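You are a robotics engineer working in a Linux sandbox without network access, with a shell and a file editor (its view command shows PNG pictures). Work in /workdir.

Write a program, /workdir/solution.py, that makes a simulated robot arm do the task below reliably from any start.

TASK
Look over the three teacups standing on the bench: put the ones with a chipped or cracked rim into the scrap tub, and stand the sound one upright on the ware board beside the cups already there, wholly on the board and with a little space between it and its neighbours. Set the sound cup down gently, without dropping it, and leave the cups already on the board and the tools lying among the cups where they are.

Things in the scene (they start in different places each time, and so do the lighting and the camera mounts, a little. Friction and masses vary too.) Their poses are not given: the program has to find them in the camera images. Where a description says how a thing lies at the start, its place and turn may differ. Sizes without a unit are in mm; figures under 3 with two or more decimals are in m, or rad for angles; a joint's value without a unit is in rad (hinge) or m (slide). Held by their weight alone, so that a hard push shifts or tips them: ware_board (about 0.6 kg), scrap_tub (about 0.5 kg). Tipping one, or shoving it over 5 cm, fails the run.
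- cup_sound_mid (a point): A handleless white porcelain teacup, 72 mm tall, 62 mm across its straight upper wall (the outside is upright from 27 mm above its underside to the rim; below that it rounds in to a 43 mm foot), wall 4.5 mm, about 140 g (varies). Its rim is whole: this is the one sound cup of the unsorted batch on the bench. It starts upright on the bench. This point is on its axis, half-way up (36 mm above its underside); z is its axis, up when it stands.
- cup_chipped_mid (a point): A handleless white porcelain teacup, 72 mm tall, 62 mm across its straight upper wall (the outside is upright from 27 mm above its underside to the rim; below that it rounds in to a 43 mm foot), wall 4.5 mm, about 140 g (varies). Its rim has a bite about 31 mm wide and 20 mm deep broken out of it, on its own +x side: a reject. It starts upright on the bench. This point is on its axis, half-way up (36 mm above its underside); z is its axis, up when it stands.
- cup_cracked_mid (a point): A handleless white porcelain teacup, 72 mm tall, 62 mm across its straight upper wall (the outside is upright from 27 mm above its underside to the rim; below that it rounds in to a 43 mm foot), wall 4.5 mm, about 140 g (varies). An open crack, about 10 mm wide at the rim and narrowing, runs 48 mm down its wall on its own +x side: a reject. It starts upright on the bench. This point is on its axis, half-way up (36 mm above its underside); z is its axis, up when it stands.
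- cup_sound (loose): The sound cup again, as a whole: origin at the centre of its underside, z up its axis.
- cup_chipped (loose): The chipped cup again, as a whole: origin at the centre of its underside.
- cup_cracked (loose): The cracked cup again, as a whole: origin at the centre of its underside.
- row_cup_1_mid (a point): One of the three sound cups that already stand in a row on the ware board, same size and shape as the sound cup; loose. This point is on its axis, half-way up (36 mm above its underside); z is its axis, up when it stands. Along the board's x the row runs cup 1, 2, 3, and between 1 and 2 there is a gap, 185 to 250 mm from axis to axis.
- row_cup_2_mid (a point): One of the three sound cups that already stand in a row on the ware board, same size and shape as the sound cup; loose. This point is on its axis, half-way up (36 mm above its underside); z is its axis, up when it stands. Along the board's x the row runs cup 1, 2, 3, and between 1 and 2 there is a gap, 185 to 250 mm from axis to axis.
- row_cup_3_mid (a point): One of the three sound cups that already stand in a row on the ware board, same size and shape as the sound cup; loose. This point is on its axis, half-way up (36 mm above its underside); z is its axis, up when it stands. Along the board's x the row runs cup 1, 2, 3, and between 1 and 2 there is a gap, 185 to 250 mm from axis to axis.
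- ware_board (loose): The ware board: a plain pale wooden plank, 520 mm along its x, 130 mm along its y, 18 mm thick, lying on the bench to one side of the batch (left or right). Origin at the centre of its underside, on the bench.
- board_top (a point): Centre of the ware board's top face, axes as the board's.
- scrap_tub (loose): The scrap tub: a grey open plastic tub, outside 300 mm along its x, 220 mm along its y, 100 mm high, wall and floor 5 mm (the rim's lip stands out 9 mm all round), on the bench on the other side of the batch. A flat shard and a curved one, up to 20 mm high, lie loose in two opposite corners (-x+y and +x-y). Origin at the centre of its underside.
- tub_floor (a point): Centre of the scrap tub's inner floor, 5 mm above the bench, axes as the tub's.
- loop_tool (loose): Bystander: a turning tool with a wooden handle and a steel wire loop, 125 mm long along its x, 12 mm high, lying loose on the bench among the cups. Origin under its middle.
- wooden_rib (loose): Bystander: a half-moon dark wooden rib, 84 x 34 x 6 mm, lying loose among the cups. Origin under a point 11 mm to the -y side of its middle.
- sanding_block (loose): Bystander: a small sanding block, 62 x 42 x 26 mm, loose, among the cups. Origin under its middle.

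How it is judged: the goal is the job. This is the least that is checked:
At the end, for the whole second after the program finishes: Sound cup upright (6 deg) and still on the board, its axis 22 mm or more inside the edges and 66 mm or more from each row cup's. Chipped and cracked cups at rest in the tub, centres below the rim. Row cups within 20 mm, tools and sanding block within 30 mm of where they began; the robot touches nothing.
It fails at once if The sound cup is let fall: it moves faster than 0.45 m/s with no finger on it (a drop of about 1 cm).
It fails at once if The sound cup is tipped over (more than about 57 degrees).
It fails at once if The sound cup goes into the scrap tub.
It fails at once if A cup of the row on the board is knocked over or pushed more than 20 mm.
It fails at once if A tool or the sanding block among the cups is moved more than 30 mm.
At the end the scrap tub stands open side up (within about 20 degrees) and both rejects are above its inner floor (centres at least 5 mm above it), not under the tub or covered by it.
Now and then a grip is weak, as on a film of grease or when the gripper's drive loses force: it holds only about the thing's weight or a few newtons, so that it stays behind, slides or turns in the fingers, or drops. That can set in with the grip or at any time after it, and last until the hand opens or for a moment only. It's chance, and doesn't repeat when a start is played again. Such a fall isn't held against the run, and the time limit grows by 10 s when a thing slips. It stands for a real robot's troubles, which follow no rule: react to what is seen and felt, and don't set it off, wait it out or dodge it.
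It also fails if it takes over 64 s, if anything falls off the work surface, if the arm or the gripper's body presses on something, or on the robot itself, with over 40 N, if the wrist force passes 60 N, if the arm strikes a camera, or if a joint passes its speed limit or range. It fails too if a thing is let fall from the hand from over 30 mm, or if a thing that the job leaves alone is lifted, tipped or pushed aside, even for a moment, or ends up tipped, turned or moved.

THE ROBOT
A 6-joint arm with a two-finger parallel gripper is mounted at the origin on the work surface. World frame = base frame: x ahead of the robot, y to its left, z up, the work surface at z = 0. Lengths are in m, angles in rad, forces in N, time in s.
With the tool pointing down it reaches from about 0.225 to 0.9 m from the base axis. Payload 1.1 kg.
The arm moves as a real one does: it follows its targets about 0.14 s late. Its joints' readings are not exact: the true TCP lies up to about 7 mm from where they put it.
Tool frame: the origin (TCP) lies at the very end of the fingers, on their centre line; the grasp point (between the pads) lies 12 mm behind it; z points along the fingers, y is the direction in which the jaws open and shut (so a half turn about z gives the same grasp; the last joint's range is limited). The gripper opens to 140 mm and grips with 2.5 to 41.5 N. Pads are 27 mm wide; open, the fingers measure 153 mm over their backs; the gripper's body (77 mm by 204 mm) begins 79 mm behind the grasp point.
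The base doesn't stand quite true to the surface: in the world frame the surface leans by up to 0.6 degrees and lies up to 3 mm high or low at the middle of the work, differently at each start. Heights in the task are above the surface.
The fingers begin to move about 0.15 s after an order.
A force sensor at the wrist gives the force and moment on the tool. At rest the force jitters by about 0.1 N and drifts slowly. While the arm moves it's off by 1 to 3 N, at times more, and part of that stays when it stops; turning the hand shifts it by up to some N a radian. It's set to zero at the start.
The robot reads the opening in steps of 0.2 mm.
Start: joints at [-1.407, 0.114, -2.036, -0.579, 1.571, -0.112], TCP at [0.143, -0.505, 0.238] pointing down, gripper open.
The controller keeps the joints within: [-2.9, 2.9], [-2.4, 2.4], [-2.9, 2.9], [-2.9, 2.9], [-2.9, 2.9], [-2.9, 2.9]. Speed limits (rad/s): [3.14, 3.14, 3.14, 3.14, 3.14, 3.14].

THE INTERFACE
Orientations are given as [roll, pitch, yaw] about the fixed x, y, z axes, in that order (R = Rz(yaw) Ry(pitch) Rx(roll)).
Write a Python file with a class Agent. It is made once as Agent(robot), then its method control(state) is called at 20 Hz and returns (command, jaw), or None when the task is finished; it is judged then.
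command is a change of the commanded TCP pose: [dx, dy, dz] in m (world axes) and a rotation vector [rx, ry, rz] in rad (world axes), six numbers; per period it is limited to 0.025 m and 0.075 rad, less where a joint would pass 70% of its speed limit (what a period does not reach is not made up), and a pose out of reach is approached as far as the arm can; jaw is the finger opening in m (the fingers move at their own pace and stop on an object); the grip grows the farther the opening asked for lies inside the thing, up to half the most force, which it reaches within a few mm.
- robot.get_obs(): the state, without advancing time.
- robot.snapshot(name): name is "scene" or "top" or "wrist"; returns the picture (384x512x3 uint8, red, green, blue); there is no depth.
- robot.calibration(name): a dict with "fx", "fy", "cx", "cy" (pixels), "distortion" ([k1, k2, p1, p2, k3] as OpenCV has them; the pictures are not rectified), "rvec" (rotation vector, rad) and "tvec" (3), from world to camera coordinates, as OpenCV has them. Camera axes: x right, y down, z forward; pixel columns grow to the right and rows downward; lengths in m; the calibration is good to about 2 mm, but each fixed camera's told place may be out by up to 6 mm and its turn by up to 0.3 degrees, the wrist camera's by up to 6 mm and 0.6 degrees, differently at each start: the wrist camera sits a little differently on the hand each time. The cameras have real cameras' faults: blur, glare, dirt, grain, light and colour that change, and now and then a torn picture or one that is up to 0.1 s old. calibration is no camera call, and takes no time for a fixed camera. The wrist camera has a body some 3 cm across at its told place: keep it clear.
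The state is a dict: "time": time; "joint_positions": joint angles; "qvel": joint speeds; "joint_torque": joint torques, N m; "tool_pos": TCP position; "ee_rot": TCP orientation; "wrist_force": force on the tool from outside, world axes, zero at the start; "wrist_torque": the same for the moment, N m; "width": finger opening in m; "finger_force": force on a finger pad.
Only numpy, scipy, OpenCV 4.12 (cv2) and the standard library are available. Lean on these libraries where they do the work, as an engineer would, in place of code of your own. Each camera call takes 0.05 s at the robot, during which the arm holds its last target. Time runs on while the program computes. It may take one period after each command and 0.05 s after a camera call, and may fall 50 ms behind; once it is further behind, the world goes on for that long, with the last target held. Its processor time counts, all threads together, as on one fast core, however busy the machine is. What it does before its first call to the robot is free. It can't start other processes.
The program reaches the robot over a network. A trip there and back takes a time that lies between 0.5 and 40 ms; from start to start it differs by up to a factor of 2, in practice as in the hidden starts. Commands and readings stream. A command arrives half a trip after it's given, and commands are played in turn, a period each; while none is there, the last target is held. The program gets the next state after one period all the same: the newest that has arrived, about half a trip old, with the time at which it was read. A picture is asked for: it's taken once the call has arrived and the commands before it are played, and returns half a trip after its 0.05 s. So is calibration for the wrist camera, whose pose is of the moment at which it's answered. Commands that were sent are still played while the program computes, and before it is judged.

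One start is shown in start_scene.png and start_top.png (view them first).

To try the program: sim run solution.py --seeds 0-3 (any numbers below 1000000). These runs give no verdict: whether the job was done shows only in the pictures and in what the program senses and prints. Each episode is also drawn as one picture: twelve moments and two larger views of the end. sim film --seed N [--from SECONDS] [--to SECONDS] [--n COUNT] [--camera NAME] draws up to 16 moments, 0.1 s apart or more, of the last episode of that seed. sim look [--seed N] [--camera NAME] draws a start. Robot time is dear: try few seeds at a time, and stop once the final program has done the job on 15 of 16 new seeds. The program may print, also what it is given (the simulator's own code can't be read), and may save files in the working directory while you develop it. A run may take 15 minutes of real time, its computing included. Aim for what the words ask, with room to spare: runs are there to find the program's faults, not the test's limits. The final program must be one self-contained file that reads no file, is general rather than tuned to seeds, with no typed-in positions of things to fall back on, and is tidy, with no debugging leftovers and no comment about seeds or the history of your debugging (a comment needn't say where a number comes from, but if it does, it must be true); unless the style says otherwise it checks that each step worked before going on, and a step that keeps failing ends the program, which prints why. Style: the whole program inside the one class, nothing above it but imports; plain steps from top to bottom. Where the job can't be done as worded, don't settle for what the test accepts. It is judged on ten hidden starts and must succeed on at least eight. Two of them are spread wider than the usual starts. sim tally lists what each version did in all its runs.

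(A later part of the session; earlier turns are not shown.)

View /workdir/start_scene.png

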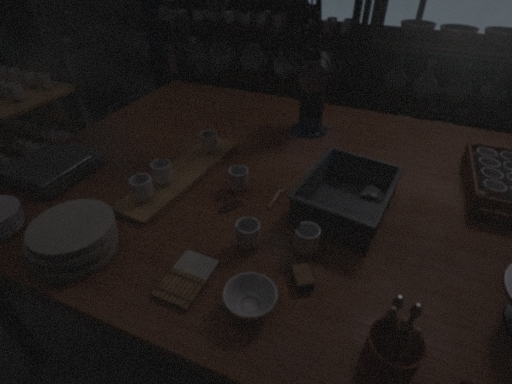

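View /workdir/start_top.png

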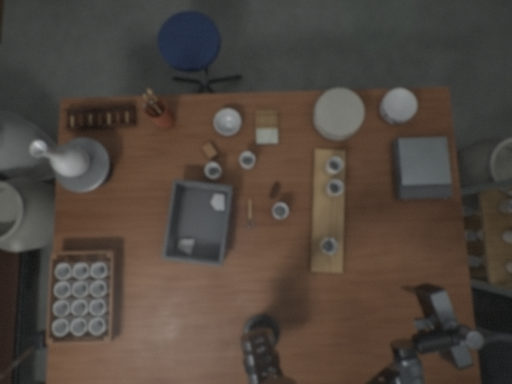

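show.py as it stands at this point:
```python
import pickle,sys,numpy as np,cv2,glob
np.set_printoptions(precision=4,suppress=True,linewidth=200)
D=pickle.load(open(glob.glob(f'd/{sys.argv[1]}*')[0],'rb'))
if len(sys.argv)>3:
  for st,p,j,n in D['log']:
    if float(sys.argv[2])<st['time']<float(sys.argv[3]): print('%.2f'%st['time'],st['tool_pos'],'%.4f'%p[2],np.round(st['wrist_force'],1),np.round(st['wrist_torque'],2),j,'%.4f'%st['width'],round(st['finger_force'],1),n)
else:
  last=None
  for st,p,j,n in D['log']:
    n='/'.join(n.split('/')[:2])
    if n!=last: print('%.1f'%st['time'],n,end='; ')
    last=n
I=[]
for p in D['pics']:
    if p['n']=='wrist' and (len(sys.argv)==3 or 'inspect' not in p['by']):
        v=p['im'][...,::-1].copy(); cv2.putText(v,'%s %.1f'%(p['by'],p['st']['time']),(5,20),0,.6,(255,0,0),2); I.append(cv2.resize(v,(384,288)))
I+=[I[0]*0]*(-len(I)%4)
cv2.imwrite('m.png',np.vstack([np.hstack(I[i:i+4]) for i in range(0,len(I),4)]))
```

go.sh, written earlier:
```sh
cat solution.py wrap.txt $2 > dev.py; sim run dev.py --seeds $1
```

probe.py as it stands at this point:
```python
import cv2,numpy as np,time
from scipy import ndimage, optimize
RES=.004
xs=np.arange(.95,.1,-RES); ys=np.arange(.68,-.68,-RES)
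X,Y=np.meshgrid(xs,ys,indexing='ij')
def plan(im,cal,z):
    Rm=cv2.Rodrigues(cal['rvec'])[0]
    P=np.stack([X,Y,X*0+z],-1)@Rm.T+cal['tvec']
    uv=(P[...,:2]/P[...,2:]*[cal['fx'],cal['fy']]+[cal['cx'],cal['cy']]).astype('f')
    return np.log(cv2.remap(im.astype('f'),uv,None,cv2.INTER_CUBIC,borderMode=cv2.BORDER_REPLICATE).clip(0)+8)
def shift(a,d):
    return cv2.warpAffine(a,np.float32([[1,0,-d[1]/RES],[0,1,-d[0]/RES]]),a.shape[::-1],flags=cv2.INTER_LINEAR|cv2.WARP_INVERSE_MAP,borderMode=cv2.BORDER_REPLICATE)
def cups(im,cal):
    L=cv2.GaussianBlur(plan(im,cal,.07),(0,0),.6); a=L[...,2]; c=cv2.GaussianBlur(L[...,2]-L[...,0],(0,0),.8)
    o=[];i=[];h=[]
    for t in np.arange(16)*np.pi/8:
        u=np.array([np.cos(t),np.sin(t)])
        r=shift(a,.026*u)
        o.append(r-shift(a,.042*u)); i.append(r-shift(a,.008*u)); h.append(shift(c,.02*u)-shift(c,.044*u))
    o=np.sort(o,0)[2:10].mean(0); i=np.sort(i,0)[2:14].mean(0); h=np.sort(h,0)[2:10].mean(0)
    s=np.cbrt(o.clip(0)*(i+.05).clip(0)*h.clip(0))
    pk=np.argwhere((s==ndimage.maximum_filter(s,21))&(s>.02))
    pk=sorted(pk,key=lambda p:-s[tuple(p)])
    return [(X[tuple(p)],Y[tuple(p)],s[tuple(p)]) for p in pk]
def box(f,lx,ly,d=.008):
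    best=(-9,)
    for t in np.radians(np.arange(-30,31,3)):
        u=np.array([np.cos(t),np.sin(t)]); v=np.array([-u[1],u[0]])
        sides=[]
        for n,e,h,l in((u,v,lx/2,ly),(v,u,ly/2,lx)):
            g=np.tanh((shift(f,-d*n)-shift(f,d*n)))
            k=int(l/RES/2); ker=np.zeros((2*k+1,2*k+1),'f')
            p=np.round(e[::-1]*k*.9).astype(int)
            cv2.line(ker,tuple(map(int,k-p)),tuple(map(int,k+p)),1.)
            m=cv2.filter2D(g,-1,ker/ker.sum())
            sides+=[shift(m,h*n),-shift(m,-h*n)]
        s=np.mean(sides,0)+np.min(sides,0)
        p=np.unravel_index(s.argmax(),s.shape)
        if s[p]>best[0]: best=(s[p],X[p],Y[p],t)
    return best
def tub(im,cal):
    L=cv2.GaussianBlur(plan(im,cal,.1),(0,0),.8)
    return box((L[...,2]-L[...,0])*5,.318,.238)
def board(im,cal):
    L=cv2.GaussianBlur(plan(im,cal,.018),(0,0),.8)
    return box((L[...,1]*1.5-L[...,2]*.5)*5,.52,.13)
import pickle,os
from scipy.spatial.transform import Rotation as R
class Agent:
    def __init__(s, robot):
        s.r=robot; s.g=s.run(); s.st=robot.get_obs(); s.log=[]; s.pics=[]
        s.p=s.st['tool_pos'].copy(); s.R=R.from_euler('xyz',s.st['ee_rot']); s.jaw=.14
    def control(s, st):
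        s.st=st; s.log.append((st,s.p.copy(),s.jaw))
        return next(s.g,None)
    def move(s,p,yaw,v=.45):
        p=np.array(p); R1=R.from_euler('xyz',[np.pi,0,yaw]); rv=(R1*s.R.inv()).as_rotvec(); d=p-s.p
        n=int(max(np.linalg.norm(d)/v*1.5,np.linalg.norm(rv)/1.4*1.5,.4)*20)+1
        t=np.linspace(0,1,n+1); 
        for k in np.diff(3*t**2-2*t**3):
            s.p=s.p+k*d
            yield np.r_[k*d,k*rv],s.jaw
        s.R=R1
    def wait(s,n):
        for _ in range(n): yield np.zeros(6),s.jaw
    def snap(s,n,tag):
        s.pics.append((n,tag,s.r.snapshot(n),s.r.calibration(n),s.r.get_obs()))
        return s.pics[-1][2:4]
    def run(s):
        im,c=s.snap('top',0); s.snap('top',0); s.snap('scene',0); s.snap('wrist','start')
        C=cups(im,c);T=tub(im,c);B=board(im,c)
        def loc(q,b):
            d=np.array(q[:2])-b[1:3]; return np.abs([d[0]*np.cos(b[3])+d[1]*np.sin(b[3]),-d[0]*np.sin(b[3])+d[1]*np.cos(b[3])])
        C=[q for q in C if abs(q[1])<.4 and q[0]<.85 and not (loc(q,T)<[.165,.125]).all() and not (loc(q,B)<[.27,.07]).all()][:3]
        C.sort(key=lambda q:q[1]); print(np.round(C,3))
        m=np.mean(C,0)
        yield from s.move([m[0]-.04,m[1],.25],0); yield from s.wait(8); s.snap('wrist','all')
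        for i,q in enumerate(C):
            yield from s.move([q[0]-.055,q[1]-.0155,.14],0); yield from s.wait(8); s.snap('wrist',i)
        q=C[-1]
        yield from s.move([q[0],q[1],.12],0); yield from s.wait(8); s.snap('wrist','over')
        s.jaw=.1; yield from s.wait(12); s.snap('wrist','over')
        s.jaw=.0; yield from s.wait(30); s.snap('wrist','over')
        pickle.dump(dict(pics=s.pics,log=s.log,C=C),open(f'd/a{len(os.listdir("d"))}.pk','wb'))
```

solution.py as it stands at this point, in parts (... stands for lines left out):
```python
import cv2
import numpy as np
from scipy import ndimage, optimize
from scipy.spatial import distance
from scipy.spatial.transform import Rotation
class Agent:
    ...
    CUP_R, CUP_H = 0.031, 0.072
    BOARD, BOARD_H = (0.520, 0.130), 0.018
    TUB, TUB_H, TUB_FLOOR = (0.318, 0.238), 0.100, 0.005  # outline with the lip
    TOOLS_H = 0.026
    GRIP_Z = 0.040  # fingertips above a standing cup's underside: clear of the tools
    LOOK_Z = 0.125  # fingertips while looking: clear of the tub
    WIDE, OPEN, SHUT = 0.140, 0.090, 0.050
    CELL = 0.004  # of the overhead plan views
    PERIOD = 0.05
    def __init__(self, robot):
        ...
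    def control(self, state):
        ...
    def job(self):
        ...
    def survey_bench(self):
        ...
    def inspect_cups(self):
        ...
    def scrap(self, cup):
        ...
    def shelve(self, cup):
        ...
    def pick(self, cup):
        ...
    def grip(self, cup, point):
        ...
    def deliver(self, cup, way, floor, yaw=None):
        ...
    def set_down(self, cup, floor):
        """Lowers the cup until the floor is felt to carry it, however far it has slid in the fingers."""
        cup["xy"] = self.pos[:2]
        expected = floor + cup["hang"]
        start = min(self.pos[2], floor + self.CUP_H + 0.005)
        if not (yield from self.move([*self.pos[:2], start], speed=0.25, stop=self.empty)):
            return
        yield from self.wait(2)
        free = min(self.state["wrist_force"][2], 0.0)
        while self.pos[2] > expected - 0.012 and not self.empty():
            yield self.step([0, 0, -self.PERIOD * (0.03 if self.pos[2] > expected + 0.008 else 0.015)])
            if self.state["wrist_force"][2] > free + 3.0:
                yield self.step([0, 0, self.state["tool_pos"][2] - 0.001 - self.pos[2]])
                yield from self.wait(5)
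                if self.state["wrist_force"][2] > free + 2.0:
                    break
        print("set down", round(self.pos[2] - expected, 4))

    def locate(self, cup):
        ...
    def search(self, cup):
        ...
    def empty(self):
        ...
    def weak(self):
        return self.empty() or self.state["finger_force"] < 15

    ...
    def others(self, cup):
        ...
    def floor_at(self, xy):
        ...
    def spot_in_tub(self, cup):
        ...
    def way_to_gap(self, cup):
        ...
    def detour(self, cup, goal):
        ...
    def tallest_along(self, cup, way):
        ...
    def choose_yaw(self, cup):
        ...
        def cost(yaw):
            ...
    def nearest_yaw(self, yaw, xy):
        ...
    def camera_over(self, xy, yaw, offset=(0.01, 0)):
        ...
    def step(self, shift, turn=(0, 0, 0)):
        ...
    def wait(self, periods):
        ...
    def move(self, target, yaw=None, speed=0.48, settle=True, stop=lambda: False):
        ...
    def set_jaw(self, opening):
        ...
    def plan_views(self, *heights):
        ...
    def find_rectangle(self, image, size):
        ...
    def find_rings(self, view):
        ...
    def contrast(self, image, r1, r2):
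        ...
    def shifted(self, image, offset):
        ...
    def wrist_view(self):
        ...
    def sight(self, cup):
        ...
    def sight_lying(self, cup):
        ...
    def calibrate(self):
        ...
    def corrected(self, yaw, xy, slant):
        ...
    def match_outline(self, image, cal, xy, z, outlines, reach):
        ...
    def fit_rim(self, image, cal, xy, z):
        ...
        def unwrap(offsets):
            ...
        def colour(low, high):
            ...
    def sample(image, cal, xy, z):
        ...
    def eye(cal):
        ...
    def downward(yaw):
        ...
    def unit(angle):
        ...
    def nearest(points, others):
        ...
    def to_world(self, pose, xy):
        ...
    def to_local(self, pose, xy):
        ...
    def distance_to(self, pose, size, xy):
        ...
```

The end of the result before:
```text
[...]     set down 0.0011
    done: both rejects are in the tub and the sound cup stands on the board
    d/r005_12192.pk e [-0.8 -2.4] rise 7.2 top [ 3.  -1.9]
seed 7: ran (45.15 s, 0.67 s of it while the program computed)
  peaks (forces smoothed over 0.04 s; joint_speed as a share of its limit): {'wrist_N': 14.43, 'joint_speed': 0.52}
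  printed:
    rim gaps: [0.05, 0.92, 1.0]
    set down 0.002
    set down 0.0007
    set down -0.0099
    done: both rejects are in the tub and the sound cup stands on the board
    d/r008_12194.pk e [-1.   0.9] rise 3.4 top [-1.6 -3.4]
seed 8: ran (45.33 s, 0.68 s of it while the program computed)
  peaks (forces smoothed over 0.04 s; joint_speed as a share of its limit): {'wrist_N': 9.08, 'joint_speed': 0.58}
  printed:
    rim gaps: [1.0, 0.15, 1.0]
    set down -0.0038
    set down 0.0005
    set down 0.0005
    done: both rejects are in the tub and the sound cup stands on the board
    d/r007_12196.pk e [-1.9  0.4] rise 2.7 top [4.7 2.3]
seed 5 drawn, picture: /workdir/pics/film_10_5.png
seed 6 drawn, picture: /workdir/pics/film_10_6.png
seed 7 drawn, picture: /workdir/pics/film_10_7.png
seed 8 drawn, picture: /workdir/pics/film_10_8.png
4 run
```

```bash
cd /workdir; cat > ends.py <<'E'
import sys,cv2,numpy as np,glob
I=[]
for f in sys.argv[1:]:
    v=cv2.imread(f); v=v[675:]; v=np.hstack([cv2.resize(v[:,:600],(360,270)),cv2.resize(v[100:370,700:1120],(420,270))]); cv2.putText(v,f[5:-4],(5,260),0,.6,(0,255,255),2); I.append(v)
I+=[I[0]*0]*(len(I)%2)
cv2.imwrite('e.png',np.vstack([np.hstack(I[i:i+2]) for i in range(0,len(I),2)]))
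E
python3 ends.py pics/film_10_*; python3 show.py r008 x; echo;  python3 show.py r008 36 44 | cut -c1-125 | awk 'NR%2==0'
```

View /workdir/e.png

```text
0.0 inspect_cups/move; 8.5 scrap/pick; 13.1 scrap/deliver; 18.1 scrap/locate; 19.4 scrap/pick; 23.5 scrap/deliver; 29.0 scrap/locate; 30.3 shelve/pick; 34.3 shelve/deliver; 42.4 shelve/locate; 43.7 ; 
36.08 [ 0.3966 -0.2122  0.1056] 0.1060 [-1.2  0.5 -2.2] [-0.01  0.02  0.01] 0.05 0.0620 18.3 shelve/deliver/move
36.18 [ 0.3882 -0.2201  0.1057] 0.1060 [-1.1 -1.5 -0.7] [-0.03  0.04  0.02] 0.05 0.0620 18.3 shelve/deliver/move
36.28 [ 0.3833 -0.2249  0.1057] 0.1060 [-0.9 -0.2 -0.7] [0.   0.04 0.  ] 0.05 0.0620 18.3 shelve/deliver/move
36.38 [ 0.3816 -0.2291  0.1058] 0.1060 [-1.2  1.9 -1.7] [ 0.1   0.05 -0.  ] 0.05 0.0620 18.3 shelve/deliver/move
36.48 [ 0.3827 -0.2396  0.1063] 0.1060 [ 0.2  0.8 -1.8] [0.11 0.02 0.01] 0.05 0.0620 18.3 shelve/deliver/move
36.58 [ 0.3852 -0.2583  0.1066] 0.1060 [-1.9 -0.  -1.2] [ 0.09 -0.    0.01] 0.05 0.0620 18.3 shelve/deliver/move
36.68 [ 0.3879 -0.2823  0.1065] 0.1060 [-0.   0.  -2.2] [ 0.03 -0.01  0.  ] 0.05 0.0620 18.3 shelve/deliver/move
36.78 [ 0.3905 -0.3077  0.1064] 0.1060 [-1.5  0.6 -1.6] [ 0.02  0.   -0.  ] 0.05 0.0620 18.3 shelve/deliver/move
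36.88 [ 0.393  -0.3324  0.1063] 0.1060 [-1.7 -0.3 -0.6] [-0.05  0.   -0.  ] 0.05 0.0620 18.3 shelve/deliver/move
36.98 [ 0.3949 -0.352   0.1061] 0.1033 [ 0.3  0.1 -0.9] [-0.06  0.   -0.01] 0.05 0.0620 18.3 shelve/deliver/set_down/move
37.08 [ 0.3959 -0.3634  0.1059] 0.0950 [-0.2 -1.3 -0.8] [-0.08 -0.02  0.02] 0.05 0.0620 18.3 shelve/deliver/set_down/move
37.18 [ 0.3963 -0.3669  0.1028] 0.0950 [-0.7 -0.1 -1.2] [ 0.02  0.02 -0.01] 0.05 0.0620 18.3 shelve/deliver/set_down/move/wai
37.28 [ 0.3965 -0.3673  0.0972] 0.0950 [-0.4  0.2 -2.6] [ 0.03 -0.    0.01] 0.05 0.0620 18.3 shelve/deliver/set_down/move/wai
37.38 [ 0.3963 -0.3671  0.0952] 0.0950 [-0.5  0.3 -2.1] [ 0.03 -0.01  0.  ] 0.05 0.0620 18.3 shelve/deliver/set_down/move/wai
37.48 [ 0.3966 -0.3674  0.0955] 0.0950 [-0.3  0.1 -1.6] [ 0.02 -0.01  0.02] 0.05 0.0620 18.3 shelve/deliver/set_down/wait
37.58 [ 0.3966 -0.3675  0.0955] 0.0920 [-0.4 -0.  -1.5] [ 0.02 -0.01  0.01] 0.05 0.0620 18.3 shelve/deliver/set_down
37.68 [ 0.3968 -0.3677  0.0955] 0.0890 [-0.1  0.2 -1. ] [ 0.01 -0.01  0.01] 0.05 0.0620 18.3 shelve/deliver/set_down
37.78 [ 0.3969 -0.3678  0.0933] 0.0860 [ 0.3  0.7 -1.4] [ 0.01 -0.    0.01] 0.05 0.0620 18.3 shelve/deliver/set_down
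37.88 [ 0.3966 -0.3675  0.0899] 0.0830 [-0.1 -0.4 -0.8] [ 0.03  0.01 -0.  ] 0.05 0.0620 18.3 shelve/deliver/set_down
37.98 [ 0.3965 -0.3675  0.0866] 0.0800 [-0.5  0.  -1.6] [0.04 0.01 0.01] 0.05 0.0620 18.3 shelve/deliver/set_down
38.08 [ 0.3964 -0.3676  0.0836] 0.0770 [-1.   0.4 -1.2] [ 0.02  0.   -0.01] 0.05 0.0620 18.3 shelve/deliver/set_down
38.18 [ 0.3964 -0.3676  0.0807] 0.0740 [-0.6  0.7 -1.2] [ 0.02 -0.01  0.  ] 0.05 0.0620 18.3 shelve/deliver/set_down
38.28 [ 0.3965 -0.3676  0.0777] 0.0710 [-0.2  0.3 -1.1] [ 0.02 -0.02  0.01] 0.05 0.0620 18.3 shelve/deliver/set_down
38.38 [ 0.3965 -0.3676  0.0747] 0.0680 [-0.1  0.3 -1.2] [0.02 0.   0.01] 0.05 0.0620 18.3 shelve/deliver/set_down
38.48 [ 0.3965 -0.3676  0.0717] 0.0665 [-0.2  0.2 -1.6] [ 0.02 -0.01  0.01] 0.05 0.0620 18.3 shelve/deliver/set_down
38.58 [ 0.3964 -0.3676  0.0689] 0.0650 [-0.1 -0.1 -2. ] [0.02 0.01 0.01] 0.05 0.0620 18.3 shelve/deliver/set_down
38.68 [ 0.3964 -0.3676  0.067 ] 0.0635 [-0.2 -0.2 -1. ] [0.01 0.01 0.  ] 0.05 0.0620 18.3 shelve/deliver/set_down
38.78 [ 0.3965 -0.3677  0.0657] 0.0620 [-0.1  0.1 -1.6] [ 0.02  0.   -0.01] 0.05 0.0620 18.3 shelve/deliver/set_down
38.88 [ 0.3965 -0.3677  0.0642] 0.0605 [-0.3  0.1 -1.8] [ 0.02 -0.02 -0.01] 0.05 0.0620 18.3 shelve/deliver/set_down
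38.98 [ 0.3965 -0.3677  0.0627] 0.0590 [-0.5  0.2 -1.7] [0.01 0.01 0.  ] 0.05 0.0620 18.3 shelve/deliver/set_down
39.08 [ 0.3965 -0.3677  0.0612] 0.0575 [-0.2 -0.  -1.7] [ 0.02 -0.01  0.01] 0.05 0.0620 18.3 shelve/deliver/set_down
39.18 [ 0.3965 -0.3676  0.0596] 0.0560 [-0.2  0.  -0.8] [ 0.02 -0.01 -0.  ] 0.05 0.0620 18.3 shelve/deliver/set_down
39.28 [ 0.3965 -0.3677  0.0582] 0.0545 [-0.9  0.2  0.4] [0.04 0.11 0.  ] 0.05 0.0620 18.3 shelve/deliver/set_down
39.38 [ 0.3969 -0.3681  0.0572] 0.0568 [-0.7  0.8  2.1] [0.26 0.04 0.02] 0.05 0.0620 18.3 shelve/deliver/set_down/wait
39.48 [ 0.3969 -0.3681  0.0566] 0.0568 [-0.  -0.   0.7] [ 0.08 -0.03  0.02] 0.05 0.0620 18.3 shelve/deliver/set_down/wait
39.58 [ 0.3967 -0.3678  0.0566] 0.0568 [-0.8 -0.2 -0.5] [-0.02 -0.03  0.  ] 0.05 0.0620 18.3 shelve/deliver/set_down/wait
39.68 [ 0.3964 -0.3675  0.0566] 0.0553 [-0.4 -0.3 -1.2] [ 0.01 -0.01  0.01] 0.05 0.0620 18.3 shelve/deliver/set_down
39.78 [ 0.3963 -0.3674  0.0566] 0.0538 [-0.3 -0.2 -0.7] [ 0.02 -0.04 -0.  ] 0.05 0.0620 18.3 shelve/deliver/set_down
39.88 [ 0.3965 -0.3677  0.0565] 0.0555 [-1.2  0.5  1.9] [0.22 0.09 0.02] 0.05 0.0620 18.3 shelve/deliver/set_down
39.98 [ 0.3968 -0.3679  0.0554] 0.0555 [-0.2  0.3  1.5] [ 0.17 -0.    0.01] 0.05 0.0620 18.3 shelve/deliver/set_down/wait
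40.08 [ 0.3967 -0.3679  0.0553] 0.0555 [-0.2 -0.2 -0.1] [ 0.01 -0.05 -0.  ] 0.05 0.0620 18.3 shelve/deliver/set_down/wait
40.18 [ 0.3964 -0.3676  0.0553] 0.0547 [-0.2  0.4 -0.7] [ 0.01 -0.04 -0.01] 0.05 0.0620 18.3 shelve/deliver/set_down
40.28 [ 0.3962 -0.3674  0.0553] 0.0532 [-0.2  0.1 -0.8] [ 0.   -0.03  0.  ] 0.05 0.0620 18.3 shelve/deliver/set_down
40.38 [ 0.3963 -0.3674  0.0553] 0.0517 [-0.9  0.2  0.9] [0.17 0.09 0.02] 0.05 0.0620 18.3 shelve/deliver/set_down
40.48 [ 0.3967 -0.3679  0.0547] 0.0542 [-0.3  0.3  1.9] [ 0.23  0.05 -0.01] 0.05 0.0620 18.3 shelve/deliver/set_down/wait
40.58 [ 0.3966 -0.3679  0.0539] 0.0542 [-0.2 -0.3  0.8] [-0.   -0.03  0.  ] 0.05 0.0620 18.3 shelve/deliver/set_down/wait
40.68 [ 0.3965 -0.3677  0.0539] 0.0542 [-0.5 -0.3 -0.7] [-0.01 -0.03 -0.01] 0.05 0.0620 18.3 shelve/deliver/set_down/wait
40.78 [ 0.3962 -0.3674  0.0539] 0.0527 [-0.3 -0.  -1. ] [-0.   -0.02 -0.  ] 0.05 0.0620 18.3 shelve/deliver/set_down
40.88 [ 0.3962 -0.3673  0.0539] 0.0512 [-0.2 -0.3 -0.8] [ 0.02 -0.02  0.  ] 0.05 0.0620 18.3 shelve/deliver/set_down
40.98 [ 0.3965 -0.3677  0.0538] 0.0528 [-0.3  0.5  1.5] [0.22 0.08 0.01] 0.05 0.0620 18.3 shelve/deliver/set_down
41.08 [ 0.3967 -0.3679  0.0528] 0.0528 [-0.4  0.3  1.3] [ 0.15  0.   -0.  ] 0.05 0.0620 18.3 shelve/deliver/set_down/wait
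41.18 [ 0.3966 -0.3678  0.0526] 0.0528 [-0.2 -0.3  0.1] [-0.01 -0.04 -0.  ] 0.05 0.0620 18.3 shelve/deliver/set_down/wait
41.28 [ 0.3964 -0.3676  0.0526] 0.0521 [-0.2 -0.4 -0.6] [ 0.   -0.02 -0.01] 0.05 0.0620 18.3 shelve/deliver/set_down
41.38 [ 0.3962 -0.3674  0.0526] 0.0506 [-0.3 -0.2 -0.9] [ 0.01 -0.02  0.  ] 0.05 0.0620 18.3 shelve/deliver/set_down
41.48 [ 0.3963 -0.3674  0.0526] 0.0491 [-0.9  0.5  1.1] [0.18 0.09 0.01] 0.05 0.0620 18.3 shelve/deliver/set_down
41.58 [ 0.3967 -0.3679  0.0521] 0.0515 [-0.7  0.4  1.6] [0.24 0.03 0.01] 0.05 0.0620 18.3 shelve/deliver/set_down/wait
41.68 [ 0.3966 -0.3679  0.0513] 0.0515 [-0.1 -0.2  0.9] [-0.02 -0.03  0.01] 0.05 0.0620 18.3 shelve/deliver/set_down/wait
41.78 [ 0.3965 -0.3677  0.0513] 0.0515 [-0.5 -0.2 -0.9] [-0.01 -0.04 -0.  ] 0.05 0.0620 18.3 shelve/deliver/set_down/wait
41.88 [ 0.3962 -0.3674  0.0513] 0.0500 [-0.1  0.1 -1.2] [ 0.01 -0.03  0.01] 0.05 0.0620 18.3 shelve/deliver/set_down
41.98 [ 0.3962 -0.3673  0.0513] 0.0485 [-0.5 -0.1 -1.1] [ 0.   -0.01  0.01] 0.05 0.0620 18.3 shelve/deliver/set_down
42.08 [ 0.3965 -0.3677  0.0512] 0.0502 [-0.8  0.5  2.1] [0.21 0.09 0.02] 0.05 0.0620 18.3 shelve/deliver/set_down
42.18 [ 0.397  -0.3683  0.0507] 0.0502 [-1.8  1.6 10.4] [0.66 0.42 0.03] 0.05 0.0620 20.8 shelve/deliver/set_down/wait
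42.28 [ 0.397  -0.3683  0.0508] 0.0502 [-0.3 -0.7  2.1] [-0.08 -0.09 -0.  ] 0.05 0.0620 20.7 shelve/deliver/set_down/wait
42.38 [ 0.3968 -0.3681  0.0508] 0.0502 [ 0.2 -0.8  2.8] [-0.09 -0.11 -0.01] 0.09 0.0620 20.7 shelve/locate/set_jaw/wait
42.48 [ 0.3967 -0.3679  0.0507] 0.0502 [ 0.3 -1.   2.7] [-0.08 -0.12  0.  ] 0.09 0.0620 20.7 shelve/locate/set_jaw/wait
42.58 [ 0.3964 -0.3676  0.0505] 0.0502 [ 0.   0.1 -0.6] [0.02 0.03 0.01] 0.09 0.0634 0.0 shelve/locate/set_jaw/wait
42.68 [ 0.3961 -0.3673  0.0502] 0.0502 [-0.2 -0.  -0. ] [ 0.03 -0.02  0.01] 0.09 0.0804 0.0 shelve/locate/set_jaw/wait
42.78 [ 0.3961 -0.3673  0.0502] 0.0502 [-0.4  0.1 -0.1] [-0.    0.    0.01] 0.09 0.0889 0.0 shelve/locate/set_jaw/wait
42.88 [ 0.3961 -0.3673  0.0502] 0.0568 [-0.5 -0.4 -0. ] [ 0.02 -0.   -0.01] 0.09 0.0899 0.0 shelve/locate/move
42.98 [ 0.3959 -0.367   0.0507] 0.0723 [-0.1 -0.  -0.9] [ 0.    0.01 -0.01] 0.09 0.0899 0.0 shelve/locate/move
43.08 [ 0.395  -0.366   0.0561] 0.0966 [-0.6 -0.1 -0.6] [0.02 0.   0.01] 0.09 0.0901 0.0 shelve/locate/move
43.18 [ 0.395  -0.3659  0.0708] 0.1209 [ 2.4 -0.4 -1.4] [ 0.02 -0.   -0.  ] 0.09 0.0901 0.0 shelve/locate/move
43.28 [ 0.3954 -0.3664  0.0936] 0.1364 [-0.2 -1.3 -1. ] [ 0.01 -0.01  0.  ] 0.09 0.0901 0.0 shelve/locate/move
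43.38 [ 0.3962 -0.3674  0.1179] 0.1430 [-0.6  0.1 -1.4] [ 0.01 -0.02  0.  ] 0.09 0.0901 0.0 shelve/locate/move
43.48 [ 0.3966 -0.3678  0.135 ] 0.1430 [ 0.7 -1.1  1.1] [0.01 0.02 0.  ] 0.09 0.0901 0.0 shelve/locate/move/wait
43.58 [ 0.3966 -0.3678  0.1426] 0.1430 [-0.1 -0.5  0. ] [ 0.01 -0.   -0.01] 0.09 0.0901 0.0 shelve/locate/move/wait
43.68 [ 0.3961 -0.3673  0.143 ] 0.1430 [-0.5  0.6 -1. ] [-0.    0.01 -0.  ] 0.09 0.0901 0.0 shelve/locate/move/wait
```

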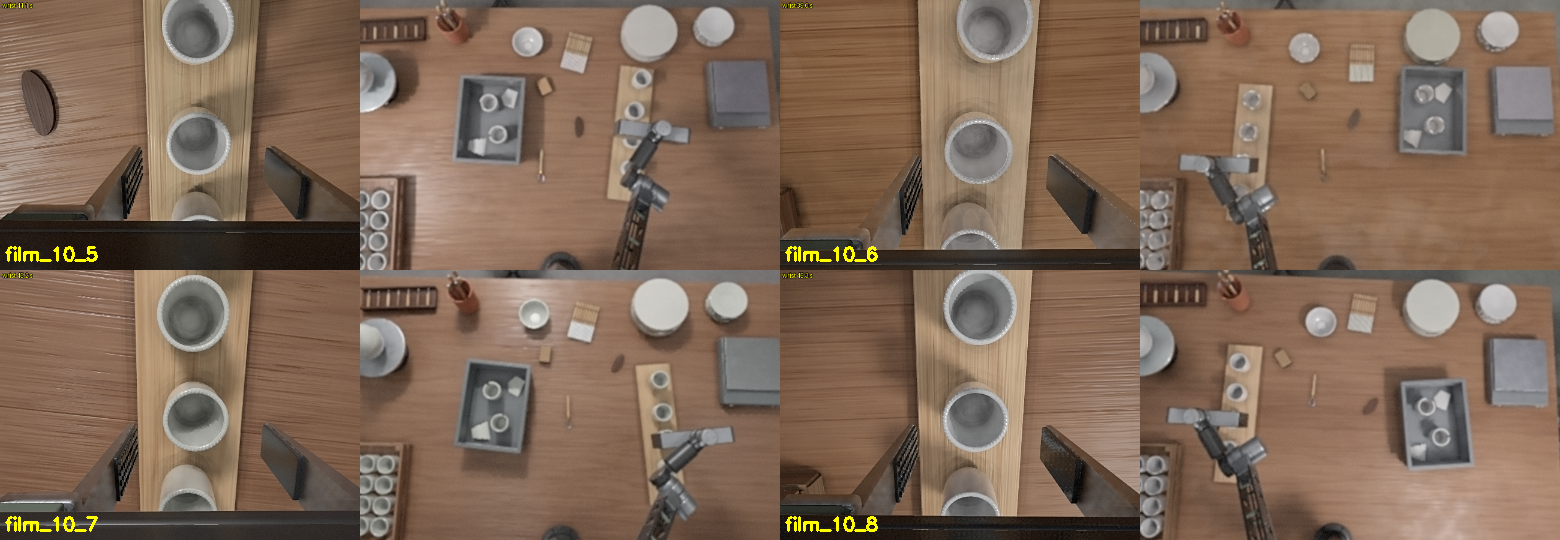

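```bash
cd /workdir; python3 - <<'E'
s=open('solution.py').read()
s=s.replace('''        free = min(self.state["wrist_force"][2], 0.0)
''','''        free, touch = self.state["wrist_force"][2], np.inf
''')
s=s.replace('''                if self.state["wrist_force"][2] > free + 2.0:
                    break
''','''                if self.state["wrist_force"][2] > free + 2.0 or touch - self.pos[2] < 0.003:
                    break  # the force stays, or, with a weak grip, it came again at the same height
                touch = self.pos[2]
''')
s=s.replace('["finger_force"] < 15','["finger_force"] < 16')
open('solution.py','w').write(s)
w=open('wrap.txt').read()
w=w.replace("            pickle.dump","            print('ff',[(round(l[0]['time'],1),round(l[0]['finger_force'],1)) for k,l in zip(s.log,s.log[1:]) if abs(k[0]['finger_force']-l[0]['finger_force'])>.5 and l[2]<.06][:24])\n            pickle.dump")
open('wrap.txt','w').write(w)
E
sh go.sh 9-16 | grep -v drawn
```

```text
seed 9: ran (41.28 s, 0.57 s of it while the program computed)
  peaks (forces smoothed over 0.04 s; joint_speed as a share of its limit): {'wrist_N': 8.71, 'joint_speed': 0.56}
  printed:
    rim gaps: [0.97, 0.9, 0.13]
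    set down -0.0007
    set down -0.0008
    set down 0.0016
    done: both rejects are in the tub and the sound cup stands on the board
    d/r009_19580.pk e [ 0.4 -3.2] rise 2.5 top [-5.9 -5.1]
    ff [(11.4, 20.8), (22.1, 20.8), (33.2, 20.8)]
seed 10: ran (39.53 s, 0.61 s of it while the program computed)
  peaks (forces smoothed over 0.04 s; joint_speed as a share of its limit): {'wrist_N': 8.45, 'joint_speed': 0.52}
  printed:
    rim gaps: [1.0, 0.09, 0.99]
    set down 0.0
    set down -0.0004
    set down 0.0026
    done: both rejects are in the tub and the sound cup stands on the board
    d/r010_19586.pk e [-3.6  3.5] rise 0.2 top [ 0.6 -6.7]
    ff [(10.7, 20.8), (20.9, 20.8), (31.7, 20.7)]
seed 11: ran (44.41 s, 0.62 s of it while the program computed)
  peaks (forces smoothed over 0.04 s; joint_speed as a share of its limit): {'wrist_N': 10.86, 'joint_speed': 0.61}
  printed:
    rim gaps: [0.19, 1.0, 1.0]
    set down 0.0023
    set down 0.0014
    set down -0.0025
    done: both rejects are in the tub and the sound cup stands on the board
    d/r011_19584.pk e [-5.  -3.3] rise -1.5 top [ 8.9 -2.9]
    ff [(12.7, 20.7), (23.6, 20.7), (35.0, 20.7)]
seed 12: ran (41.86 s, 0.61 s of it while the program computed)
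  peaks (forces smoothed over 0.04 s; joint_speed as a share of its limit): {'wrist_N': 9.53, 'joint_speed': 0.55}
  printed:
    rim gaps: [1.0, 1.0, 0.12]
    set down -0.0023
    set down -0.0021
    set down -0.0004
    done: both rejects are in the tub and the sound cup stands on the board
    d/r012_19589.pk e [ 1.3 -0.2] rise 6.7 top [ 3.7 -7. ]
    ff [(10.7, 20.7), (22.2, 20.7), (34.0, 20.7)]
seed 13: ran (41.23 s, 0.6 s of it while the program computed)
  peaks (forces smoothed over 0.04 s; joint_speed as a share of its limit): {'wrist_N': 10.61, 'joint_speed': 0.44}
  printed:
    rim gaps: [1.0, 0.22, 1.0]
    set down 0.0009
    set down 0.0014
    set down -0.0008
    done: both rejects are in the tub and the sound cup stands on the board
    d/r015_23775.pk e [-0.1 -4.5] rise 4.9 top [ -8.  -10.5]
    ff [(11.2, 20.7), (21.9, 20.7), (33.3, 20.7)]
seed 14: ran (42.15 s, 0.58 s of it while the program computed)
  peaks (forces smoothed over 0.04 s; joint_speed as a share of its limit): {'wrist_N': 19.75, 'joint_speed': 0.64}
  printed:
    rim gaps: [1.0, 0.07, 1.0]
    set down -0.0017
    set down -0.0045
    set down 0.0019
    done: both rejects are in the tub and the sound cup stands on the board
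    d/r013_23778.pk e [-2.3 -1.8] rise 2.8 top [ 2.1 -7.1]
    ff [(12.2, 20.7), (23.1, 20.7), (34.6, 20.7)]
seed 15: ran (42.15 s, 0.62 s of it while the program computed)
  peaks (forces smoothed over 0.04 s; joint_speed as a share of its limit): {'wrist_N': 8.34, 'joint_speed': 0.34}
  printed:
    rim gaps: [1.0, 1.0, 0.04]
    set down -0.0008
    set down -0.0032
    set down 0.0024
    done: both rejects are in the tub and the sound cup stands on the board
    d/r014_23781.pk e [-0.3  4.8] rise 1.6 top [-0.7 -6.1]
    ff [(12.4, 20.7), (22.8, 20.7), (34.1, 20.7)]
seed 16: ran (39.2 s, 0.57 s of it while the program computed)
  peaks (forces smoothed over 0.04 s; joint_speed as a share of its limit): {'wrist_N': 14.85, 'joint_speed': 0.47}
  printed:
    rim gaps: [1.0, 0.07, 1.0]
    set down -0.0016
    set down -0.0017
    set down 0.0006
    done: both rejects are in the tub and the sound cup stands on the board
    d/r016_23863.pk e [-3.6 -0.2] rise 6.8 top [5.9 2.4]
    ff [(10.3, 20.7), (20.6, 20.7), (31.1, 20.7)]
8 run
```

```bash
cd /workdir; python3 ends.py $(ls -t pics/film_* | head -8 | sort); python3 - <<'E'
import pickle,glob,numpy as np
for f in sorted(glob.glob('d/r*'))[2:]:
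    D=pickle.load(open(f,'rb'))
    l=max(D['log'],key=lambda l:np.linalg.norm(l[0]['wrist_force']))
    g=[np.linalg.norm(l[0]['wrist_force']) for l in D['log'] if 'grip' in l[3]]
    gz=[l[0]['wrist_force'][2] for l in D['log'] if 'grip/move' in l[3]]
    print(f,round(l[0]['time'],1),l[0]['wrist_force'].round(1),l[3],'grip',round(max(g),1),round(max(gz),1),'minsup',round(min(o['support'] for _,_,o in D['fits']),2),[ (round(o['support'],2)) for i,_,o in D['fits'] if 'locate' in D['pics'][i]['by']], np.round([min(o['radius'] for _,_,o in D['fits']),max(o['radius'] for _,_,o in D['fits'])],4))
E
```

View /workdir/e.png

```text
d/r005_12192.pk 36.1 [-2.6 -1.2  9.5] shelve/deliver/set_down/wait grip 2.5 2.1 minsup 0.82 [np.float64(0.82), np.float64(1.0), np.float64(0.98)] [0.0324 0.0328]
d/r006_12193.pk 16.1 [-2.3 -1.   9.1] scrap/deliver/set_down/wait grip 2.0 1.8 minsup 0.83 [np.float64(0.94), np.float64(0.83), np.float64(0.91)] [0.0306 0.0316]
d/r007_12196.pk 32.2 [-0.3  2.1  9.6] scrap/deliver/set_down/wait grip 3.1 2.0 minsup 0.86 [np.float64(0.91), np.float64(0.95), np.float64(0.96)] [0.0316 0.0322]
d/r008_12194.pk 28.8 [-3.4 -1.4 15.1] scrap/deliver/set_down/wait grip 2.1 1.2 minsup 0.82 [np.float64(0.95), np.float64(0.84), np.float64(0.94)] [0.0313 0.0325]
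d/r009_19580.pk 16.7 [-2.1 -0.9  9. ] scrap/deliver/set_down/wait grip 2.8 1.3 minsup 0.79 [np.float64(1.0), np.float64(0.96), np.float64(0.97)] [0.0314 0.0319]
d/r010_19586.pk 15.6 [-1.8  0.9  8.6] scrap/deliver/set_down/wait grip 2.6 2.4 minsup 0.69 [np.float64(0.87), np.float64(0.69), np.float64(1.0)] [0.0313 0.0316]
d/r011_19584.pk 41.5 [-1.8 -1.6 11.4] shelve/deliver/set_down/wait grip 2.5 1.8 minsup 0.83 [np.float64(0.92), np.float64(1.0), np.float64(1.0)] [0.0306 0.0314]
d/r012_19589.pk 39.0 [-2.   1.7 10. ] shelve/deliver/set_down/wait grip 2.3 2.0 minsup 0.68 [np.float64(1.0), np.float64(0.79), np.float64(0.68)] [0.0323 0.0329]
d/r013_23778.pk 29.3 [-5.4 -3.3 21.1] scrap/deliver/set_down/wait grip 1.9 1.6 minsup 0.8 [np.float64(0.8), np.float64(0.98), np.float64(0.99)] [0.0314 0.0322]
d/r014_23781.pk 39.2 [-1.9 -0.8  9.2] shelve/deliver/set_down/wait grip 2.6 1.4 minsup 0.76 [np.float64(0.97), np.float64(0.86), np.float64(0.76)] [0.0315 0.0322]
d/r015_23775.pk 38.3 [-2.   1.8 10.4] shelve/deliver/set_down/wait grip 2.3 1.6 minsup 0.81 [np.float64(0.88), np.float64(1.0), np.float64(0.95)] [0.0319 0.0324]
d/r016_23863.pk 25.9 [-4.4 -0.9 15. ] scrap/deliver/set_down/wait grip 2.9 1.4 minsup 0.73 [np.float64(0.96), np.float64(0.73), np.float64(0.95)] [0.0325 0.0328]
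```

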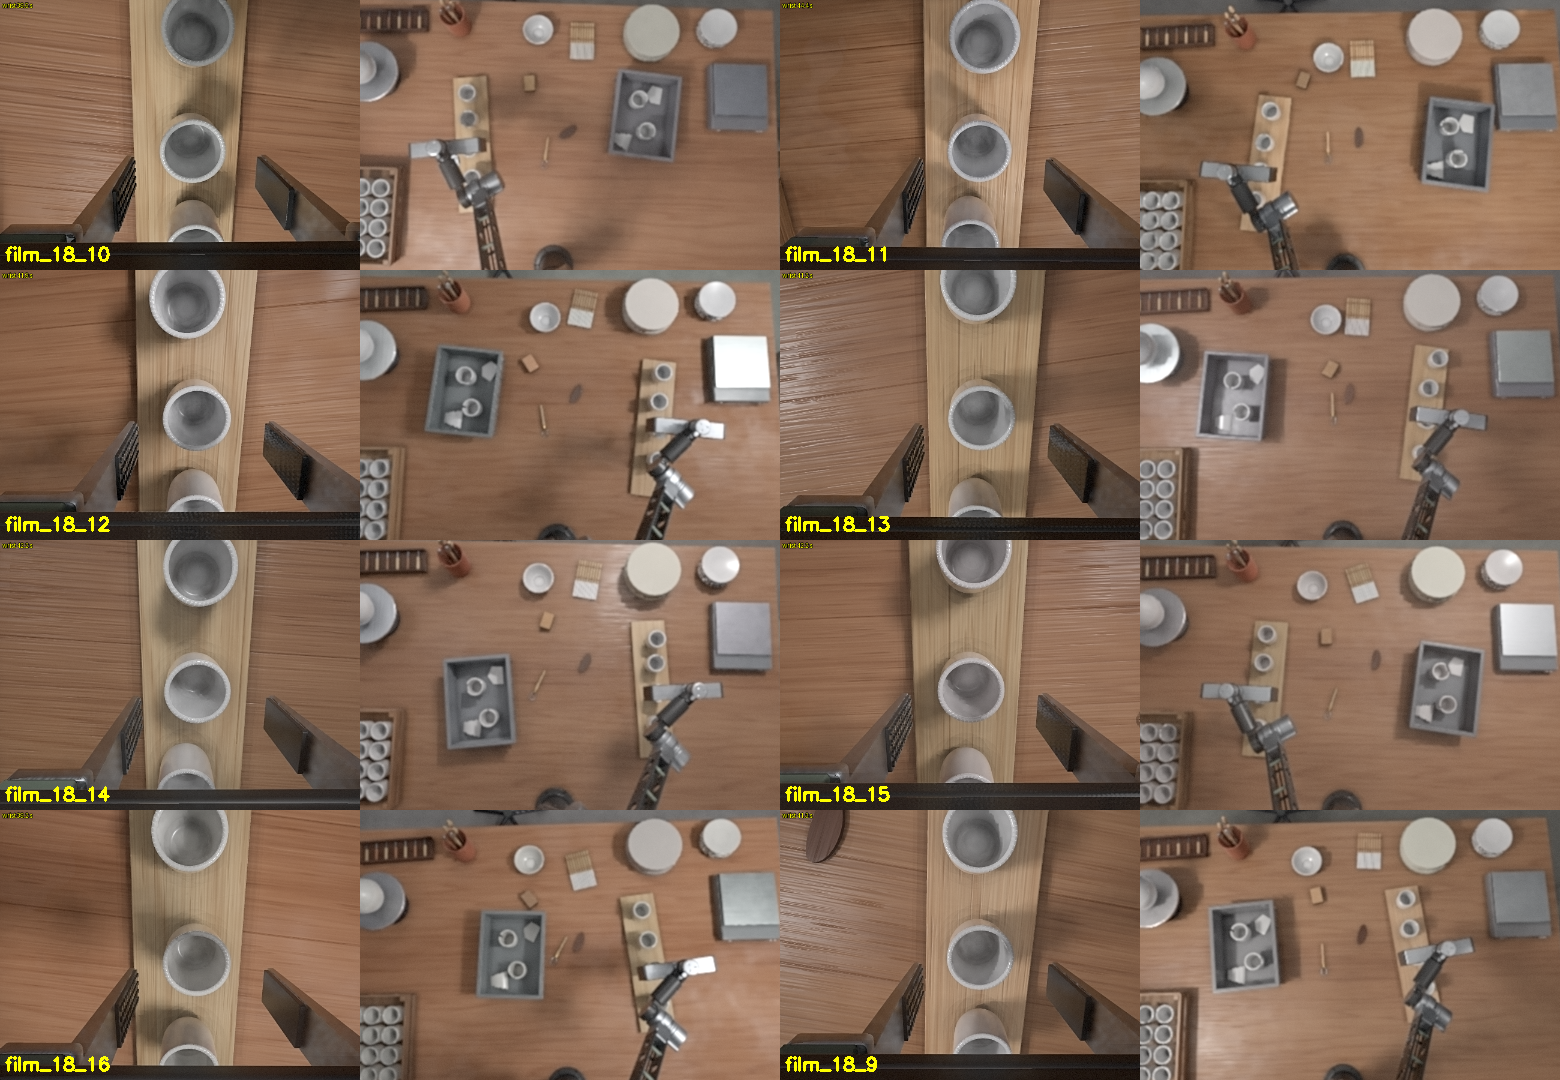

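```bash
cd /workdir; python3 show.py r013 26.8 29.7 | cut -c1-125
cat > drop.txt <<'E'
_B2=Agent
class Agent(_B2):
    nd=0; k=0; forced=0
    def deliver(s,*a):
        s.nd+=1; s.k=0; return _B2.deliver(s,*a)
    def empty(s): return _B2.empty(s) or s.forced>0 and s.state['width']>.066
    def control(s,st):
        o=_B2.control(s,st)
        if o is None: return o
        n=s.log[-1][3]
        if n.endswith('deliver/move') and s.nd==WHICH and np.linalg.norm(o[0][:2])>.012:
            s.k+=1
            if s.k==WHEN: s.forced=7; print('forced drop',st['time'],st['tool_pos'])
        if s.forced>0: s.forced-=1; return o[0],.075
        return o
E
(echo "WHICH=2; WHEN=2"; cat drop.txt) > x.txt; sh go.sh 3 x.txt
```

```text
26.82 [0.3355 0.2461 0.1172] 0.0840 [-1.3 -0.2 -1.8] [ 0.03 -0.   -0.01] 0.05 0.0620 20.7 scrap/deliver/set_down/move
26.88 [0.3349 0.2458 0.1065] 0.0820 [-0.1 -1.8 -1.7] [ 0.02 -0.01 -0.  ] 0.05 0.0620 20.7 scrap/deliver/set_down/move
26.93 [0.3344 0.2455 0.0976] 0.0820 [-0.2 -0.6 -1.5] [ 0.02 -0.01  0.01] 0.05 0.0620 20.7 scrap/deliver/set_down/move/wait
26.98 [0.3341 0.2454 0.0909] 0.0820 [-1.  -0.2 -2. ] [ 0.03 -0.01  0.  ] 0.05 0.0620 20.7 scrap/deliver/set_down/move/wait
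27.02 [0.3338 0.2453 0.0862] 0.0820 [ 0.1 -0.2 -2. ] [ 0.03 -0.01 -0.01] 0.05 0.0620 20.7 scrap/deliver/set_down/move/wait
27.07 [0.3338 0.2452 0.0837] 0.0820 [ 0.2  0.4 -2.2] [0.01 0.   0.  ] 0.05 0.0620 20.7 scrap/deliver/set_down/move/wait
27.12 [0.3341 0.2454 0.083 ] 0.0820 [ 0.3 -0.2 -1.4] [ 0.03 -0.    0.  ] 0.05 0.0620 20.7 scrap/deliver/set_down/move/wait
27.18 [0.3347 0.2457 0.0832] 0.0820 [ 0.3 -0.1 -1.1] [ 0.02 -0.01  0.02] 0.05 0.0620 20.7 scrap/deliver/set_down/move/wait
27.23 [0.335  0.246  0.0835] 0.0820 [ 0.1 -0.  -1.3] [ 0.01  0.   -0.  ] 0.05 0.0620 20.7 scrap/deliver/set_down/wait
27.27 [0.3351 0.2461 0.0836] 0.0820 [ 0.2 -0.2 -1.3] [0.01 0.   0.01] 0.05 0.0620 20.7 scrap/deliver/set_down/wait
27.32 [0.3351 0.2462 0.0837] 0.0805 [ 0.3  0.1 -1.2] [ 0.01  0.   -0.02] 0.05 0.0620 20.7 scrap/deliver/set_down
27.38 [0.3351 0.2463 0.0837] 0.0790 [ 0.5  0.1 -1.3] [ 0.02  0.   -0.01] 0.05 0.0620 20.7 scrap/deliver/set_down
27.43 [0.335  0.2463 0.0837] 0.0775 [-0.1  0.1 -1.2] [ 0.01 -0.01 -0.01] 0.05 0.0620 20.7 scrap/deliver/set_down
27.48 [0.3351 0.2464 0.0835] 0.0760 [ 0.5  0.  -0.8] [ 0.03 -0.   -0.02] 0.05 0.0620 20.7 scrap/deliver/set_down
27.52 [0.3352 0.2465 0.0826] 0.0745 [ 0.3 -0.2 -1. ] [ 0.02 -0.    0.01] 0.05 0.0620 20.7 scrap/deliver/set_down
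27.57 [0.3351 0.2465 0.0811] 0.0730 [ 0.7  0.1 -1.2] [ 0.02  0.   -0.01] 0.05 0.0620 20.7 scrap/deliver/set_down
27.62 [0.3349 0.2464 0.0794] 0.0715 [ 0.7  0.7 -1.4] [0.02 0.01 0.  ] 0.05 0.0620 20.7 scrap/deliver/set_down
27.68 [0.3347 0.2463 0.0776] 0.0700 [ 0.4  0.1 -0.5] [ 0.03  0.   -0.  ] 0.05 0.0620 20.7 scrap/deliver/set_down
27.73 [0.3346 0.2462 0.0759] 0.0685 [-0.   0.  -0.8] [ 0.02 -0.01  0.01] 0.05 0.0620 20.7 scrap/deliver/set_down
27.77 [0.3345 0.2462 0.0743] 0.0670 [-0.5  0.  -1.1] [ 0.03  0.01 -0.  ] 0.05 0.0620 20.7 scrap/deliver/set_down
27.82 [0.3345 0.2462 0.0728] 0.0655 [-1.   0.  -0.9] [ 0.01 -0.01 -0.01] 0.05 0.0620 20.7 scrap/deliver/set_down
27.88 [0.3345 0.2462 0.0713] 0.0640 [ 0.2  0.5 -1.6] [ 0.01  0.01 -0.01] 0.05 0.0620 20.7 scrap/deliver/set_down
27.93 [0.3345 0.2462 0.0698] 0.0625 [-0.1 -0.1 -1.3] [0.03 0.   0.01] 0.05 0.0620 20.7 scrap/deliver/set_down
27.98 [0.3346 0.2462 0.0683] 0.0610 [-0.2 -0.  -1.3] [ 0.03 -0.01  0.  ] 0.05 0.0620 20.7 scrap/deliver/set_down
28.02 [0.3346 0.2462 0.0668] 0.0595 [ 0.5 -0.4 -1.3] [ 0.02 -0.   -0.01] 0.05 0.0620 20.7 scrap/deliver/set_down
28.07 [0.3346 0.2462 0.0653] 0.0580 [ 0.4 -0.3 -1.5] [ 0.01 -0.    0.01] 0.05 0.0620 20.7 scrap/deliver/set_down
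28.12 [0.3346 0.2462 0.0638] 0.0565 [ 0.3 -0.  -1.2] [ 0.01  0.   -0.01] 0.05 0.0620 20.7 scrap/deliver/set_down
28.18 [0.3346 0.2462 0.0623] 0.0550 [-0.   0.5 -1.5] [ 0.01 -0.01 -0.  ] 0.05 0.0620 20.7 scrap/deliver/set_down
28.23 [0.3346 0.2462 0.0608] 0.0535 [ 0.1  0.6 -1.8] [ 0.02 -0.01 -0.01] 0.05 0.0620 20.7 scrap/deliver/set_down
28.27 [0.3346 0.2462 0.0593] 0.0528 [ 0.1  0.1 -0.5] [ 0.01 -0.   -0.01] 0.05 0.0620 20.7 scrap/deliver/set_down
28.32 [0.3346 0.2462 0.0578] 0.0520 [-0.3  0.4 -0.5] [0.02 0.   0.  ] 0.05 0.0620 20.7 scrap/deliver/set_down
28.38 [0.3346 0.2462 0.0563] 0.0513 [-0.   0.7 -0.9] [ 0.02 -0.01  0.  ] 0.05 0.0620 20.7 scrap/deliver/set_down
28.43 [0.3345 0.2462 0.055 ] 0.0505 [-0.3 -0.3 -1.6] [0.02 0.   0.01] 0.05 0.0620 20.7 scrap/deliver/set_down
28.48 [0.3344 0.2461 0.0539] 0.0498 [-0.1 -0.4 -1.3] [0.03 0.   0.01] 0.05 0.0620 20.7 scrap/deliver/set_down
28.52 [0.3345 0.2462 0.0531] 0.0490 [ 0.2  0.  -1.3] [ 0.02 -0.02  0.01] 0.05 0.0620 20.7 scrap/deliver/set_down
28.57 [0.3345 0.2462 0.0524] 0.0483 [ 0.2 -0.6 -1.4] [ 0.03 -0.01  0.  ] 0.05 0.0620 20.7 scrap/deliver/set_down
28.62 [0.3346 0.2462 0.0518] 0.0475 [ 0.1 -0.1 -1.4] [ 0.03 -0.01  0.  ] 0.05 0.0620 20.7 scrap/deliver/set_down
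28.68 [0.3346 0.2462 0.0511] 0.0467 [-0.4  0.2 -1.1] [ 0.03 -0.01 -0.  ] 0.05 0.0620 20.7 scrap/deliver/set_down
28.73 [0.3346 0.2463 0.0503] 0.0460 [ 0.2  0.3 -1.4] [0.01 0.   0.01] 0.05 0.0620 20.7 scrap/deliver/set_down
28.77 [0.3346 0.2462 0.0496] 0.0452 [ 0.2  0.3 -1.1] [ 0.02  0.   -0.01] 0.05 0.0620 20.7 scrap/deliver/set_down
28.82 [0.3346 0.2462 0.0488] 0.0445 [-0.3 -0.1 -1.6] [ 0.02 -0.01  0.  ] 0.05 0.0620 20.7 scrap/deliver/set_down
28.88 [0.3346 0.2462 0.048 ] 0.0437 [-0.1 -0.5 -1.1] [ 0.03  0.   -0.01] 0.05 0.0620 20.7 scrap/deliver/set_down
28.93 [0.3346 0.2462 0.0473] 0.0430 [-0.   0.  -1.6] [ 0.02  0.01 -0.01] 0.05 0.0620 20.7 scrap/deliver/set_down
28.98 [0.3346 0.2462 0.0465] 0.0422 [-0.2 -0.1 -1.2] [0.02 0.   0.01] 0.05 0.0620 20.7 scrap/deliver/set_down
29.02 [0.3346 0.2462 0.0457] 0.0415 [-0. -0. -1.] [ 0.03 -0.01 -0.  ] 0.05 0.0620 20.7 scrap/deliver/set_down
29.07 [0.3346 0.2462 0.045 ] 0.0407 [-0.4 -0.  -1.1] [ 0.03 -0.    0.01] 0.05 0.0620 20.7 scrap/deliver/set_down
29.12 [0.3346 0.2462 0.0442] 0.0400 [ 0.   0.2 -1.2] [ 0.03 -0.01 -0.01] 0.05 0.0620 20.7 scrap/deliver/set_down
29.18 [0.3346 0.2462 0.0435] 0.0392 [ 0.1 -0.4 -0.9] [ 0.02 -0.01 -0.01] 0.05 0.0620 20.7 scrap/deliver/set_down
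29.23 [0.3351 0.2465 0.0432] 0.0422 [-2.1 -2.2  9.3] [-0.3   0.6   0.02] 0.05 0.0620 20.7 scrap/deliver/set_down
29.27 [0.3357 0.2468 0.0431] 0.0422 [-4.8 -3.1 18. ] [-0.81  1.39 -0.01] 0.05 0.0620 20.7 scrap/deliver/set_down/wait
29.32 [0.3361 0.247  0.0431] 0.0422 [-5.4 -3.3 21.1] [-1.01  1.56 -0.02] 0.05 0.0620 20.7 scrap/deliver/set_down/wait
29.38 [0.336  0.2471 0.0432] 0.0422 [-0.5 -0.   6.2] [-0.04  0.26  0.  ] 0.05 0.0620 20.7 scrap/deliver/set_down/wait
29.43 [0.3356 0.2469 0.0432] 0.0422 [1.  0.4 1.5] [ 0.12 -0.14 -0.01] 0.05 0.0620 20.7 scrap/deliver/set_down/wait
29.48 [0.3352 0.2467 0.0432] 0.0422 [0.6 0.1 1.7] [ 0.13 -0.13 -0.03] 0.05 0.0620 20.7 scrap/deliver/set_down/wait
29.52 [0.335  0.2466 0.0432] 0.0422 [0.7 0.4 1.2] [ 0.15 -0.14 -0.02] 0.09 0.0620 20.7 scrap/locate/set_jaw/wait
29.57 [0.3349 0.2466 0.0432] 0.0422 [0.9 0.4 2. ] [ 0.16 -0.13 -0.01] 0.09 0.0620 20.7 scrap/locate/set_jaw/wait
29.62 [0.3348 0.2465 0.0432] 0.0422 [0.8 0.3 1.9] [ 0.17 -0.16 -0.01] 0.09 0.0620 20.7 scrap/locate/set_jaw/wait
29.68 [0.3348 0.2465 0.0432] 0.0422 [0.8 0.6 1.8] [ 0.16 -0.18 -0.01] 0.09 0.0620 20.7 scrap/locate/set_jaw/wait
seed 3: ran (60.65 s, 0.84 s of it while the program computed)
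  peaks (forces smoothed over 0.04 s; joint_speed as a share of its limit): {'wrist_N': 9.06, 'joint_speed': 0.48}
  printed:
    rim gaps: [1.0, 0.16, 1.0]
    set down -0.0014
    forced drop 25.125 [ 0.64752093 -0.13976416  0.17949479]
    the cup fell on the way
    search [ 0.55920318 -0.0777408 ] 0.6674699
    lying 0.7738165 [ 0.56220318 -0.0837408 ] 2.6179938779914944
    set down -0.0008
    search [0.43120318 0.3182592 ] 0.414552
    set down -0.0026
    done: both rejects are in the tub and the sound cup stands on the board
    d/r017_1310.pk e [-0.4 -0.6] rise 3.5 top [-3.3  0.1]
    ff [(12.7, 20.7), (23.8, 20.7), (25.3, 0.0), (37.6, 20.4), (52.7, 20.7)]
seed 3 drawn, picture: /workdir/pics/film_19_3.png
1 run
```

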